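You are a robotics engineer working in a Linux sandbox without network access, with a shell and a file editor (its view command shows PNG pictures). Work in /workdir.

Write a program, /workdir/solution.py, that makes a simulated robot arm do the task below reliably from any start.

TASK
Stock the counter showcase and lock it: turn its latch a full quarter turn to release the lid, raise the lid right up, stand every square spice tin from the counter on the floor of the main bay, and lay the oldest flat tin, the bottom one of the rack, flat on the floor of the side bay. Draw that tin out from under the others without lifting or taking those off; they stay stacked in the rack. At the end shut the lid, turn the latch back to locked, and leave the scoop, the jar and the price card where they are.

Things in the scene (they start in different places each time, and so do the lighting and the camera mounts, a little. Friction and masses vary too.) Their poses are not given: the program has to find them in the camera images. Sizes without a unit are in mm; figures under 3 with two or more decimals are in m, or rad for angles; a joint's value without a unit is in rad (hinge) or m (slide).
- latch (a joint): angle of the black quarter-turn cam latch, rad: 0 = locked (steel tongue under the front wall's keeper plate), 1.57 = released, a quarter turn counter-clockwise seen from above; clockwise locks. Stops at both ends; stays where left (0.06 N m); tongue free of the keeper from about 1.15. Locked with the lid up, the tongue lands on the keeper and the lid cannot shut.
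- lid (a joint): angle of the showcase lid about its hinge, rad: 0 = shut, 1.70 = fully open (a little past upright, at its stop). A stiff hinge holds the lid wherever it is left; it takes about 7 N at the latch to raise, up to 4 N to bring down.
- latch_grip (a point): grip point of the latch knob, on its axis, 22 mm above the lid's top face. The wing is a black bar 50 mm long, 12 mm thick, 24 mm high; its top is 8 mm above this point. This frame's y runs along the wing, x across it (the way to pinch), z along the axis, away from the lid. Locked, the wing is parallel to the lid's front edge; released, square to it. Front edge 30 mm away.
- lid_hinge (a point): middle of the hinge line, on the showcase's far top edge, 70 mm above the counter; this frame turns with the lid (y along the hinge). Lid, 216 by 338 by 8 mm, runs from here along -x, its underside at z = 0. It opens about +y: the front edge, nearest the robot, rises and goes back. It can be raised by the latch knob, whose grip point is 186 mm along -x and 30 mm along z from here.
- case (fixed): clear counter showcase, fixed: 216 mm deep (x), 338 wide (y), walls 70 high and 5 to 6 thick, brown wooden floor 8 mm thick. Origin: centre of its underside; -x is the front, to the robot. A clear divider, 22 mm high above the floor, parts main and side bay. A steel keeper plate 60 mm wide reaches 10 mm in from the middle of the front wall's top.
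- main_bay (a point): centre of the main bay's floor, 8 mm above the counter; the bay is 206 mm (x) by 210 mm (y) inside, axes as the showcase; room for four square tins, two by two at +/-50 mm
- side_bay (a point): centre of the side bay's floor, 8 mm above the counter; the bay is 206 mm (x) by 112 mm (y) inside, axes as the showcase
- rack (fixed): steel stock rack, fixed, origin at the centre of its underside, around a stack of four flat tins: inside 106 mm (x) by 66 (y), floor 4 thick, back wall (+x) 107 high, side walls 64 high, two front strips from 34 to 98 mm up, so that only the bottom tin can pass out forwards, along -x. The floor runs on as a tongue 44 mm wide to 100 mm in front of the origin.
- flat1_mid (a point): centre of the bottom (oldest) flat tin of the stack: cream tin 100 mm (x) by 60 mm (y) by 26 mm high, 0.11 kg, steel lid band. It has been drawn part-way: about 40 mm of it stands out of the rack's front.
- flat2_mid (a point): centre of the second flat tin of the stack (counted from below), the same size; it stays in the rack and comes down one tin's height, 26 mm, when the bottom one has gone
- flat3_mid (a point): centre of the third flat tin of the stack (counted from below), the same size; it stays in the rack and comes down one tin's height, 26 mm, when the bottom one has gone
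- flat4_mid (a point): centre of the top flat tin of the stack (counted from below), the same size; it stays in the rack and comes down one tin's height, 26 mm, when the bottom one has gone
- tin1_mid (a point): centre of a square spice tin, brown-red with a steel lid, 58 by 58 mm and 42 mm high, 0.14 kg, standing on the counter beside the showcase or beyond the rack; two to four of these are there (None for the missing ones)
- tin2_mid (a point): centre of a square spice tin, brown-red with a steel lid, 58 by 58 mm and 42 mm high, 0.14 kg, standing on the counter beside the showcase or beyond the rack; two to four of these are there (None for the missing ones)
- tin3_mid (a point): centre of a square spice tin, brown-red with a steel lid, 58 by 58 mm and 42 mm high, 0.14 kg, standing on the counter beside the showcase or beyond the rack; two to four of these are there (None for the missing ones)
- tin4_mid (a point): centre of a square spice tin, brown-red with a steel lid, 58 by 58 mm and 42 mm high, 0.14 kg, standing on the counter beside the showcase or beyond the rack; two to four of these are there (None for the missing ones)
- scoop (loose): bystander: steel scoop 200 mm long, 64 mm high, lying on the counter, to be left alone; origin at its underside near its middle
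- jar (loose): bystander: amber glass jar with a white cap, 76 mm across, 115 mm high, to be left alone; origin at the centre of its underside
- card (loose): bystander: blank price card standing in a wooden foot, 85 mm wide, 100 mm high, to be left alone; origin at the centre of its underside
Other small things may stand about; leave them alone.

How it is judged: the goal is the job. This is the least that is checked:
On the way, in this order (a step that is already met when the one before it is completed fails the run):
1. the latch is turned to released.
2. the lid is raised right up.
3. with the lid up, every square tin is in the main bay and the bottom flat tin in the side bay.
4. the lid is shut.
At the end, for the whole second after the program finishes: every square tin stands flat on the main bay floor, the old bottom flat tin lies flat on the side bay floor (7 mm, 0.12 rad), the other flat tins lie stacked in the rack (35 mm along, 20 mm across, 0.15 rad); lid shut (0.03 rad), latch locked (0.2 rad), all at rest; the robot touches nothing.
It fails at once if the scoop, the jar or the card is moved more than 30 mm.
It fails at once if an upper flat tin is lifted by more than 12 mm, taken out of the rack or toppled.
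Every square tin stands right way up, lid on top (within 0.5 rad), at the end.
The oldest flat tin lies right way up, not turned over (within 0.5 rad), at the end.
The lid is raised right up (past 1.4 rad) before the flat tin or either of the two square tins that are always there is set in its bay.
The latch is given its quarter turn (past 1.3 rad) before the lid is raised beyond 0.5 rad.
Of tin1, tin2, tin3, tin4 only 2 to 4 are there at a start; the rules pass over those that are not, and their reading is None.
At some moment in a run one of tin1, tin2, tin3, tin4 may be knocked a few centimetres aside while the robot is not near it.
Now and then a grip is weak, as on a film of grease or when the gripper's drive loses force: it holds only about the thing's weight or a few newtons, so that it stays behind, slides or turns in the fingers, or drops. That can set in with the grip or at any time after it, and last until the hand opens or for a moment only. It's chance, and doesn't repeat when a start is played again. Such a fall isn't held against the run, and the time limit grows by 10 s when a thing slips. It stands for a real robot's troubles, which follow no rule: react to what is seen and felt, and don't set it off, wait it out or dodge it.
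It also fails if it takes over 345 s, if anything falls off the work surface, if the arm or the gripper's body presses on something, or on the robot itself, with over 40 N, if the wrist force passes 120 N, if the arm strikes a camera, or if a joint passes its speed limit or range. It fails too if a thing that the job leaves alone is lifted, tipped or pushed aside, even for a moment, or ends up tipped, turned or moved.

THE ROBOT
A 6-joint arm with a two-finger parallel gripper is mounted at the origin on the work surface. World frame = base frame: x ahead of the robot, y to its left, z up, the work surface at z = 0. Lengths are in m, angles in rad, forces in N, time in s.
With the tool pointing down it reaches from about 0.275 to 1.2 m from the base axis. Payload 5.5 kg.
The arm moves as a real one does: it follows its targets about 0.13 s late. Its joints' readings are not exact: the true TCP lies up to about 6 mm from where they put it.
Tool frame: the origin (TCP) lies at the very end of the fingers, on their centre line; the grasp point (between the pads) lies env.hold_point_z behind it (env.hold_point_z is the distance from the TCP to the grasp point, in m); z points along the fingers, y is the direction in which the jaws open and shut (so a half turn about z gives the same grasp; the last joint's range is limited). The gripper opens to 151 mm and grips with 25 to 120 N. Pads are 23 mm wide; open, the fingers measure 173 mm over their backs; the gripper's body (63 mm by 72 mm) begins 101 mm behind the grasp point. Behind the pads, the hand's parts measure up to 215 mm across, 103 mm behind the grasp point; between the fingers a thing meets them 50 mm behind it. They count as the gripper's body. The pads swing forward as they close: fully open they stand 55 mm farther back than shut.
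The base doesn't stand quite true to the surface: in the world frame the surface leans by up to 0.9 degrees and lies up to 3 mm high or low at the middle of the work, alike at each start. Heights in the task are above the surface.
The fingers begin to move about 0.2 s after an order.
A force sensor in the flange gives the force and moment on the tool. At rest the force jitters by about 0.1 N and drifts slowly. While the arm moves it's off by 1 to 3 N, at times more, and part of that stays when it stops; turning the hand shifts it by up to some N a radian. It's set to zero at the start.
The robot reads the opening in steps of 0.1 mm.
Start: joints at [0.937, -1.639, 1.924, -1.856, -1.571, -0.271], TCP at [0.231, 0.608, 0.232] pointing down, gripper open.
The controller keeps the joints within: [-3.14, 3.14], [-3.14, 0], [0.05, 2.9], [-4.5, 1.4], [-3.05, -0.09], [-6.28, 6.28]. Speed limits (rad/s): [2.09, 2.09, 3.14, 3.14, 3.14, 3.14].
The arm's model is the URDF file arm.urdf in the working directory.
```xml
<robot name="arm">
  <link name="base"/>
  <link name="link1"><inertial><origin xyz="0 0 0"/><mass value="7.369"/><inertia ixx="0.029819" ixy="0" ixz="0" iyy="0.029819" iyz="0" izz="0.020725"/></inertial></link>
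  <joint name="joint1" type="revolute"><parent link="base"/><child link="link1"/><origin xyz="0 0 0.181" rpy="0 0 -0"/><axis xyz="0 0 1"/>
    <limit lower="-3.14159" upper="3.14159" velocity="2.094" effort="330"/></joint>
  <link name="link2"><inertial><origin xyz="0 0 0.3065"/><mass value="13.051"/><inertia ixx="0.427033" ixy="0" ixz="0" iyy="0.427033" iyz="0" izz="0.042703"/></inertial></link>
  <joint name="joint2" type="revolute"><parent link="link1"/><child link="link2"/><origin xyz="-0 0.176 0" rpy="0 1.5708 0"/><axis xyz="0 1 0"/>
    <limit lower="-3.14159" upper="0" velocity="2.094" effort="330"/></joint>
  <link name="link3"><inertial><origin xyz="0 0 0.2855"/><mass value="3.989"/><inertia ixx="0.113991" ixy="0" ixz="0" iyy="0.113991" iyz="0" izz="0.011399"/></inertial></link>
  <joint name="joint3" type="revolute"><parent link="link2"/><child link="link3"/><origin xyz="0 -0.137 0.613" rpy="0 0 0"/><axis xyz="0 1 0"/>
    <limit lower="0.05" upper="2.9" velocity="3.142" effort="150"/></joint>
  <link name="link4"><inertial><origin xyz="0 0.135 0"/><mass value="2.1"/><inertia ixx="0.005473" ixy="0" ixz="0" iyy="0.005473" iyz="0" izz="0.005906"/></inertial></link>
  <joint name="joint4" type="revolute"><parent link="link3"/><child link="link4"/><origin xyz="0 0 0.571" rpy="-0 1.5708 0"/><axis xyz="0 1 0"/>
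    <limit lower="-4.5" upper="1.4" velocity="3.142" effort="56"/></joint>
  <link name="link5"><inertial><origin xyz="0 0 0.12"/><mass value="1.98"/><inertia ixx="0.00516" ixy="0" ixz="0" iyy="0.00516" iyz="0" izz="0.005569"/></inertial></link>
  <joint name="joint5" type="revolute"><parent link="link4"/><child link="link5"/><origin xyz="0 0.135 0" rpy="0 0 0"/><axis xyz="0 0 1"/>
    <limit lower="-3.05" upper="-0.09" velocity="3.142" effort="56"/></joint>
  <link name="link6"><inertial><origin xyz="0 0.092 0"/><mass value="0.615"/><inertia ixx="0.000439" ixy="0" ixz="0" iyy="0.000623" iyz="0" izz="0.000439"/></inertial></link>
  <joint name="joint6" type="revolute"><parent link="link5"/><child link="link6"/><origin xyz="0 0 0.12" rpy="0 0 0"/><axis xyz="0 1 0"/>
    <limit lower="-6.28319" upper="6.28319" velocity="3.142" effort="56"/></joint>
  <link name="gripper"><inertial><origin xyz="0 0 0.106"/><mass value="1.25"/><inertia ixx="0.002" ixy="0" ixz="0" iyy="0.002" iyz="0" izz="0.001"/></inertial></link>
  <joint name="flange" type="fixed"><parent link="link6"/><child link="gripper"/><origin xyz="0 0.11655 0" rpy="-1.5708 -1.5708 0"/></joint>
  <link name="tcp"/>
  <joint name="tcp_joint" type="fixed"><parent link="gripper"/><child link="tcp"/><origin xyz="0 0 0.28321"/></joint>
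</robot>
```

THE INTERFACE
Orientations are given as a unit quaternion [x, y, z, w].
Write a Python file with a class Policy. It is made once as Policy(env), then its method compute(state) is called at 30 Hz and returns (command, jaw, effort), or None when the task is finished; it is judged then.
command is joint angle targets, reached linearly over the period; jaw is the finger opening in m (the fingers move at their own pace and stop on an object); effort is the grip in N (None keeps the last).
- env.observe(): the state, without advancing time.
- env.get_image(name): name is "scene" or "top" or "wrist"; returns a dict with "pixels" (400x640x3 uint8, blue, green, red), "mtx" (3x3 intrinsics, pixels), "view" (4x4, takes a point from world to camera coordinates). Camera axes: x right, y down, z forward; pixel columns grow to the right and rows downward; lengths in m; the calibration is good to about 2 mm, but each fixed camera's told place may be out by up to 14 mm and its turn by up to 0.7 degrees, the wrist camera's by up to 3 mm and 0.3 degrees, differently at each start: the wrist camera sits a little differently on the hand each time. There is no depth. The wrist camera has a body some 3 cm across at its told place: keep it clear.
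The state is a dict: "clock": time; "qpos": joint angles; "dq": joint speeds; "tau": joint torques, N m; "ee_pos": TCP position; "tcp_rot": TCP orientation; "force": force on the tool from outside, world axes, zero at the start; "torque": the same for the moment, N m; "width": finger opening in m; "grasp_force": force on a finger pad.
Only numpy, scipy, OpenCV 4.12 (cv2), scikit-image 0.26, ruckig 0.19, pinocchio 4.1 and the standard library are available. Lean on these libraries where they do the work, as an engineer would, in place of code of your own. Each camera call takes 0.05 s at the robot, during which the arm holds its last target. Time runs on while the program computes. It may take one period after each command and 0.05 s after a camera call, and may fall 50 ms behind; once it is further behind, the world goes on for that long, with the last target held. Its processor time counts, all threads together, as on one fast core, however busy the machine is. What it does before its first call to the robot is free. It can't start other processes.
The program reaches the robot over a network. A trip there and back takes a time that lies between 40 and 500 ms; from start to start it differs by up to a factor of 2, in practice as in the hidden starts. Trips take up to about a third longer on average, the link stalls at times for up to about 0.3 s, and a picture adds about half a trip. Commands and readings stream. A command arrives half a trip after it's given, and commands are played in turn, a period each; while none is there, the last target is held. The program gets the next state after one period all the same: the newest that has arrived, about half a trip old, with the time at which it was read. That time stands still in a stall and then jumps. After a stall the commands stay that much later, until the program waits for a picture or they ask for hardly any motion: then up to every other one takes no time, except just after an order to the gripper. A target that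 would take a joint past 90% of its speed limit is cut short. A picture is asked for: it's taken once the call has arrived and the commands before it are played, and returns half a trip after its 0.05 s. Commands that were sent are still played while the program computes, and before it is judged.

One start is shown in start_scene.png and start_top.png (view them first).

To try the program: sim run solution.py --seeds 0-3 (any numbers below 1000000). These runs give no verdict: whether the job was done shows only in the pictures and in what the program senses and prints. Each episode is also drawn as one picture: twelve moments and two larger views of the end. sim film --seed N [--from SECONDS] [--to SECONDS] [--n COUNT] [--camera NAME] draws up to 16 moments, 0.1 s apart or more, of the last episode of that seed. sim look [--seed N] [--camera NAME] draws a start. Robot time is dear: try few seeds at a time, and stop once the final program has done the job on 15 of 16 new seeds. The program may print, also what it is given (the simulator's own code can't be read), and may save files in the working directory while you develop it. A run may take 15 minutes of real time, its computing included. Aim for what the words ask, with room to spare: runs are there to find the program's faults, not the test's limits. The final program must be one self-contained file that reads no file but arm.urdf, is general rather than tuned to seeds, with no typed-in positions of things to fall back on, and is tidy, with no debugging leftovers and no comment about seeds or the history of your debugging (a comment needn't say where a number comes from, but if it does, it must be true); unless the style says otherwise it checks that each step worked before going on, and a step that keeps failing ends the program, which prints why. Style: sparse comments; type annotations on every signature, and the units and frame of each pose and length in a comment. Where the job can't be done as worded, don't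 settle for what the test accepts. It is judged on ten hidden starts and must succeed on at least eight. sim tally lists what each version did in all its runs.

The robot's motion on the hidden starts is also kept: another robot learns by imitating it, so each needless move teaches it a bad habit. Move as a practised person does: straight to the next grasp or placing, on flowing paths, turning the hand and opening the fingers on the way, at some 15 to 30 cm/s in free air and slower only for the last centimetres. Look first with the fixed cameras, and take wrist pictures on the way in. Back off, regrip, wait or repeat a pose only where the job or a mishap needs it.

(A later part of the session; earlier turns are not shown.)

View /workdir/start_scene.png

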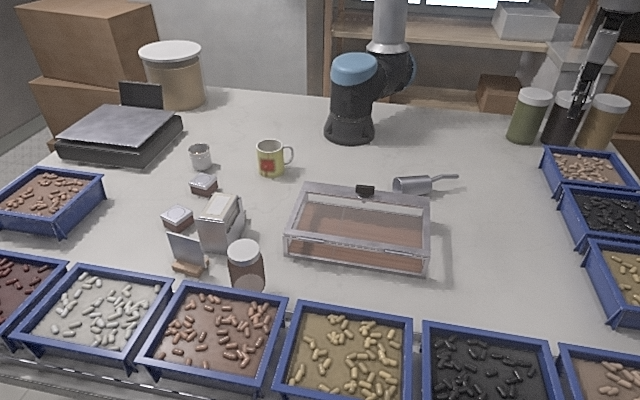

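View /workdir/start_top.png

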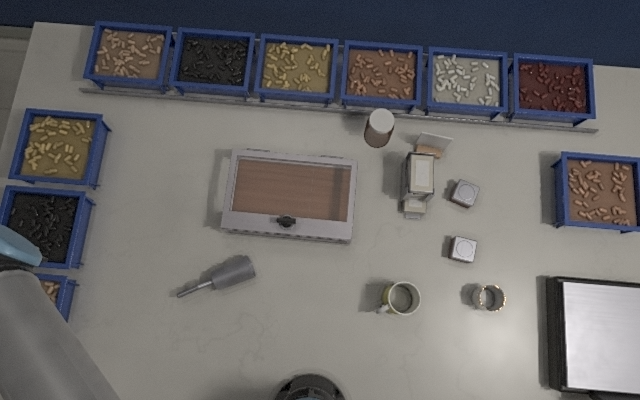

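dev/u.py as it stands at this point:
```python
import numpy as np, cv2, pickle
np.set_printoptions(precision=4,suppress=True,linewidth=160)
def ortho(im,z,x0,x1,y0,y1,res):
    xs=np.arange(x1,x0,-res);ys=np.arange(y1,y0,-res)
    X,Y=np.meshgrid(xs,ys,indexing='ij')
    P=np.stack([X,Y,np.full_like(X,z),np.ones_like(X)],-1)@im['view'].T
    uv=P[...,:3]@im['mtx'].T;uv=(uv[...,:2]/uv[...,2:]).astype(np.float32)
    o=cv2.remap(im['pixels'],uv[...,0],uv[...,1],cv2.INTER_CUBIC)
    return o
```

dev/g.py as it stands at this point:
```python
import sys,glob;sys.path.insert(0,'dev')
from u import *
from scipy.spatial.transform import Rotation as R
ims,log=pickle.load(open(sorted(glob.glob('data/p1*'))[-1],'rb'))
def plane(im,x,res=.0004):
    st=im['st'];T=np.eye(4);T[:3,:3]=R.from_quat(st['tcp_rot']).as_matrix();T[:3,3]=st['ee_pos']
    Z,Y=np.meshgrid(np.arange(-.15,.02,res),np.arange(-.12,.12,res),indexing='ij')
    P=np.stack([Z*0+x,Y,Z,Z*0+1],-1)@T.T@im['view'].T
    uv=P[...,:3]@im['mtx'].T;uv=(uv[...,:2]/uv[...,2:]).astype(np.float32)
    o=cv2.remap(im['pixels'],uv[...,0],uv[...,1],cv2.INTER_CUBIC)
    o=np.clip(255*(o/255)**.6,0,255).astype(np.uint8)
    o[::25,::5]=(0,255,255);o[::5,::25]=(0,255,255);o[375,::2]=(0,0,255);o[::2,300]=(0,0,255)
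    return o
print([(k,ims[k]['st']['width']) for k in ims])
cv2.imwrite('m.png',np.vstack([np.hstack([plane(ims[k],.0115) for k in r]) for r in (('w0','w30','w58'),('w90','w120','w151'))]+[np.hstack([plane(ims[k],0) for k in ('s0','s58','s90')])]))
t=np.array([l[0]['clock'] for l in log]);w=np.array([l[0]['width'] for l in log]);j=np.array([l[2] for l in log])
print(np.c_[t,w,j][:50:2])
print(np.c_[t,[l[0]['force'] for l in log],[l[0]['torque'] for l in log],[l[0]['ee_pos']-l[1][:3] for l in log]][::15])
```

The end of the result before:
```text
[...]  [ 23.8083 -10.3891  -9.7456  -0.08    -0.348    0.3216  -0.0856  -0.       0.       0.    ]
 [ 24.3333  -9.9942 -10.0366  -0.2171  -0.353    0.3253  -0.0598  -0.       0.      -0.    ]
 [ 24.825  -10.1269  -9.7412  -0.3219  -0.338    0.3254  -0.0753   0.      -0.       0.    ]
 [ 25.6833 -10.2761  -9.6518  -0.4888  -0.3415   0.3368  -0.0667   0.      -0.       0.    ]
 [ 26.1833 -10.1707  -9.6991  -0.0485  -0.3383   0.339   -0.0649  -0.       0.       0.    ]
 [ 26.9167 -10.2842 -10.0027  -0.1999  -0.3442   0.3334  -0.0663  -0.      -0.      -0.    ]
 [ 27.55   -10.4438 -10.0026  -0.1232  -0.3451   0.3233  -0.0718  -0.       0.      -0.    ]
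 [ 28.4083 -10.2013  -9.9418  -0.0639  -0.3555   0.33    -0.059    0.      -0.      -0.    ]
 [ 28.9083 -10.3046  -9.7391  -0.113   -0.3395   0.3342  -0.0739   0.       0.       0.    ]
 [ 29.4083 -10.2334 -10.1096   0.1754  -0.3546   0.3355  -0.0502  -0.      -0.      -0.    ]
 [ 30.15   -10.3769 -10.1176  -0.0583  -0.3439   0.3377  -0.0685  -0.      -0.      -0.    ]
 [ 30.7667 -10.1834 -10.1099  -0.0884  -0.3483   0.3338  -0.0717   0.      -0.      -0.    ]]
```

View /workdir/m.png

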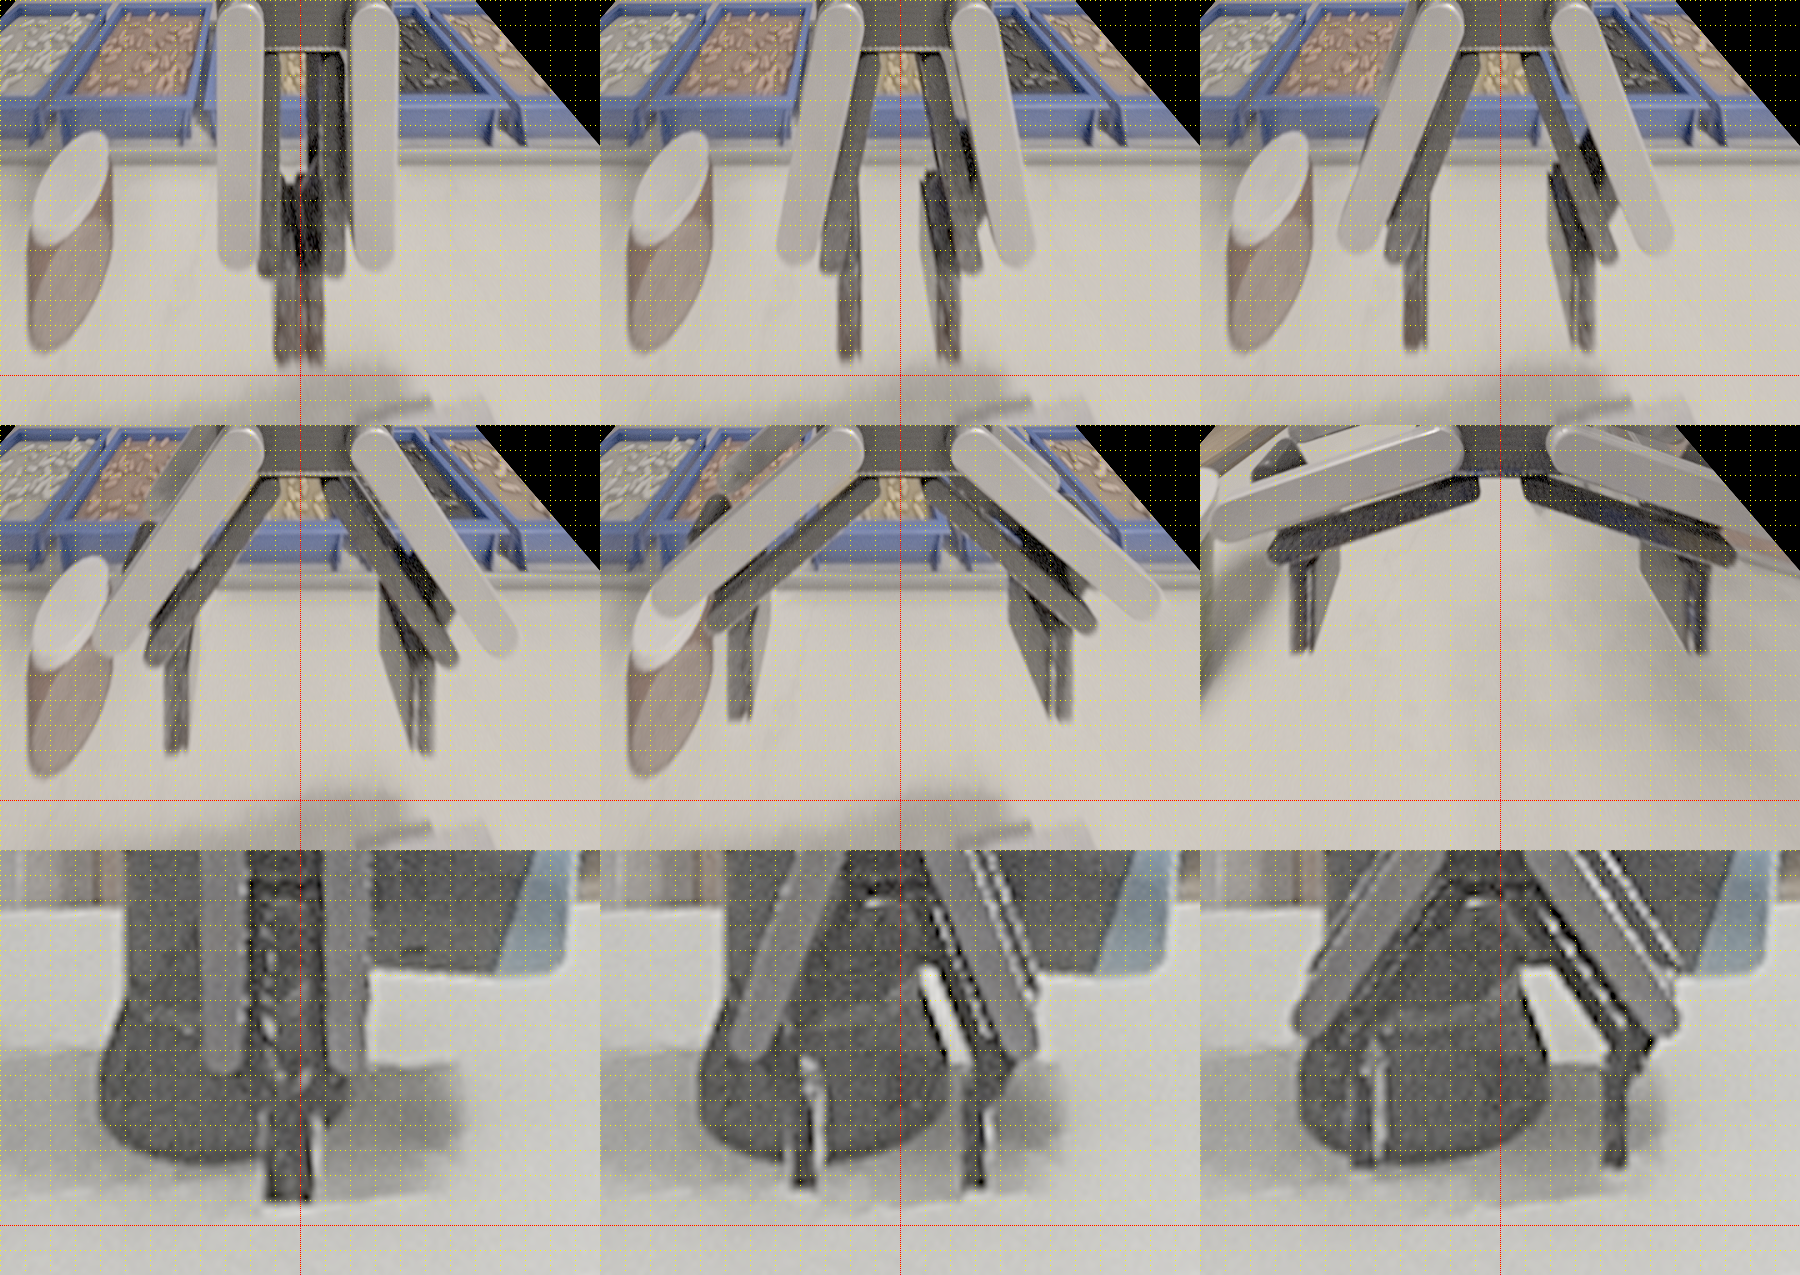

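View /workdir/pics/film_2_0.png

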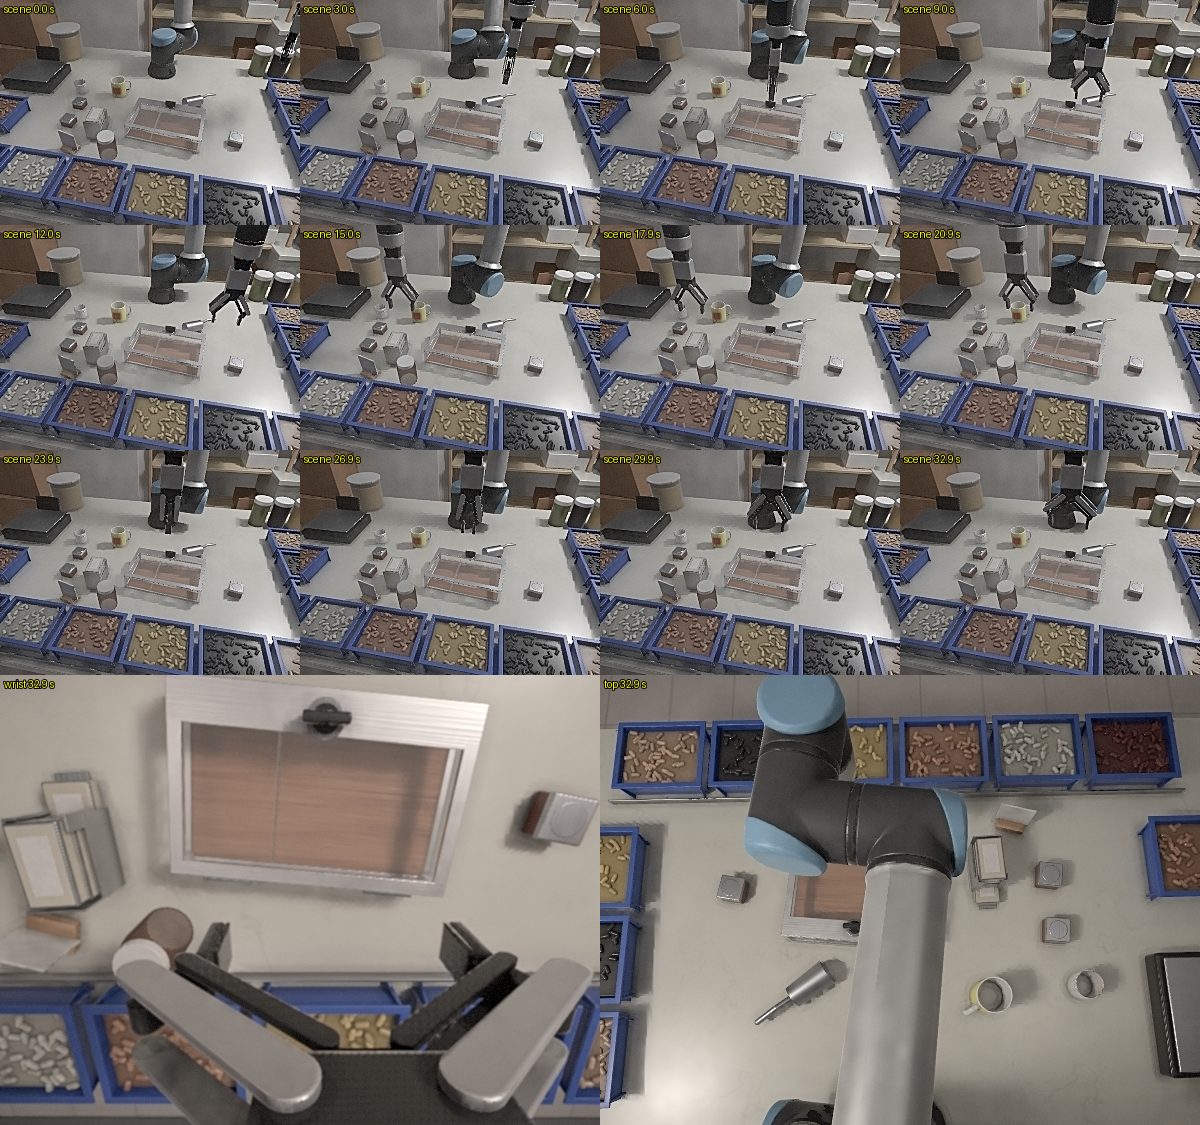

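```bash
cd /workdir; cat dev/core.txt > dev/p2.py; cat >> dev/p2.py <<'E'
TAG='p2'
class Policy(Base):
    def run(s):
        pi=np.pi
        s.snap('top','top'); s.snap('scene','scene'); s.snap('w151')
E
sed -i 's/^        s.snap(.top.,.top.); s.snap(.scene.,.scene.); s.snap(.w151.)$/&\n        yield/' dev/p2.py; sim run dev/p2.py --seeds 1-12 | grep -c ran
cat > dev/g.py <<'E'
import sys,glob;sys.path.insert(0,'dev')
from u import *
ims,log=pickle.load(open(sorted(glob.glob('data/p1*'))[-1],'rb'))
a=[ortho(ims[k],.078,.4,.7,-.1,.3,.0005) for k in ('case','w0','knob','knob2')]
b=[ortho(ims[k],z,.48,.68,-.26,-.16,.00025) for k,z in (('rack',.03),('rack2',.03),('rack2',.108),('tinR',.03))]
cv2.imwrite('m.png',np.vstack([np.hstack(a[:2]),np.hstack(a[2:]),np.hstack(b)]))
L=[pickle.load(open(f,'rb'))[0] for f in sorted(glob.glob('data/p2*'))]
o=[ortho(d['top'],.042,.3,.85,-.55,.55,.0018) for d in L]
cv2.imwrite('m2.png',np.vstack([np.hstack(o[i:i+3]) for i in range(0,12,3)]))
o=[d['w151']['pixels'][200:] for d in L]
cv2.imwrite('m3.png',np.vstack([np.hstack(o[i:i+3]) for i in range(0,12,3)]))
from scipy.spatial.transform import Rotation as R
for d in L:
    im=d['w151'];st=im['st'];T=np.eye(4);T[:3,:3]=R.from_quat(st['tcp_rot']).as_matrix();T[:3,3]=st['ee_pos']
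    C=np.linalg.inv(im['view']@T);print(im['mtx'][[0,0,1],[0,2,2]],C[:3,3],C[:3,2],st['clock'],d['top']['mtx'][[0,0,1],[0,2,2]])
E
python3 dev/g.py
```

View /workdir/m.png

View /workdir/m2.png

View /workdir/m3.png

```text
12
[344.6088 323.8455 203.6014] [ 0.097  -0.021  -0.2234] [-0.3525  0.0016  0.9358] 0.45 [442.7355 322.2883 201.7541]
[344.6088 323.8455 203.6014] [ 0.097  -0.021  -0.2233] [-0.3525  0.0016  0.9358] 0.375 [442.7355 322.2883 201.7541]
[344.6088 323.8455 203.6014] [ 0.097  -0.021  -0.2234] [-0.3525  0.0016  0.9358] 0.4417 [442.7355 322.2883 201.7541]
[344.6088 323.8455 203.6014] [ 0.097  -0.021  -0.2234] [-0.3525  0.0016  0.9358] 0.5083 [442.7355 322.2883 201.7541]
[344.6088 323.8455 203.6014] [ 0.0969 -0.021  -0.2233] [-0.3525  0.0016  0.9358] 0.4917 [442.7355 322.2883 201.7541]
[344.6088 323.8455 203.6014] [ 0.097  -0.021  -0.2234] [-0.3524  0.0016  0.9358] 0.4583 [442.7355 322.2883 201.7541]
[344.6088 323.8455 203.6014] [ 0.097  -0.021  -0.2234] [-0.3525  0.0016  0.9358] 0.4 [442.7355 322.2883 201.7541]
[344.6088 323.8455 203.6014] [ 0.097  -0.021  -0.2233] [-0.3525  0.0016  0.9358] 0.5667 [442.7355 322.2883 201.7541]
[344.6088 323.8455 203.6014] [ 0.097  -0.021  -0.2233] [-0.3525  0.0016  0.9358] 0.3833 [442.7355 322.2883 201.7541]
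[344.6088 323.8455 203.6014] [ 0.097  -0.021  -0.2233] [-0.3525  0.0016  0.9358] 0.4 [442.7355 322.2883 201.7541]
[344.6088 323.8455 203.6014] [ 0.097  -0.021  -0.2234] [-0.3525  0.0016  0.9358] 0.4333 [442.7355 322.2883 201.7541]
[344.6088 323.8455 203.6014] [ 0.097  -0.021  -0.2233] [-0.3525  0.0016  0.9358] 0.3917 [442.7355 322.2883 201.7541]
```

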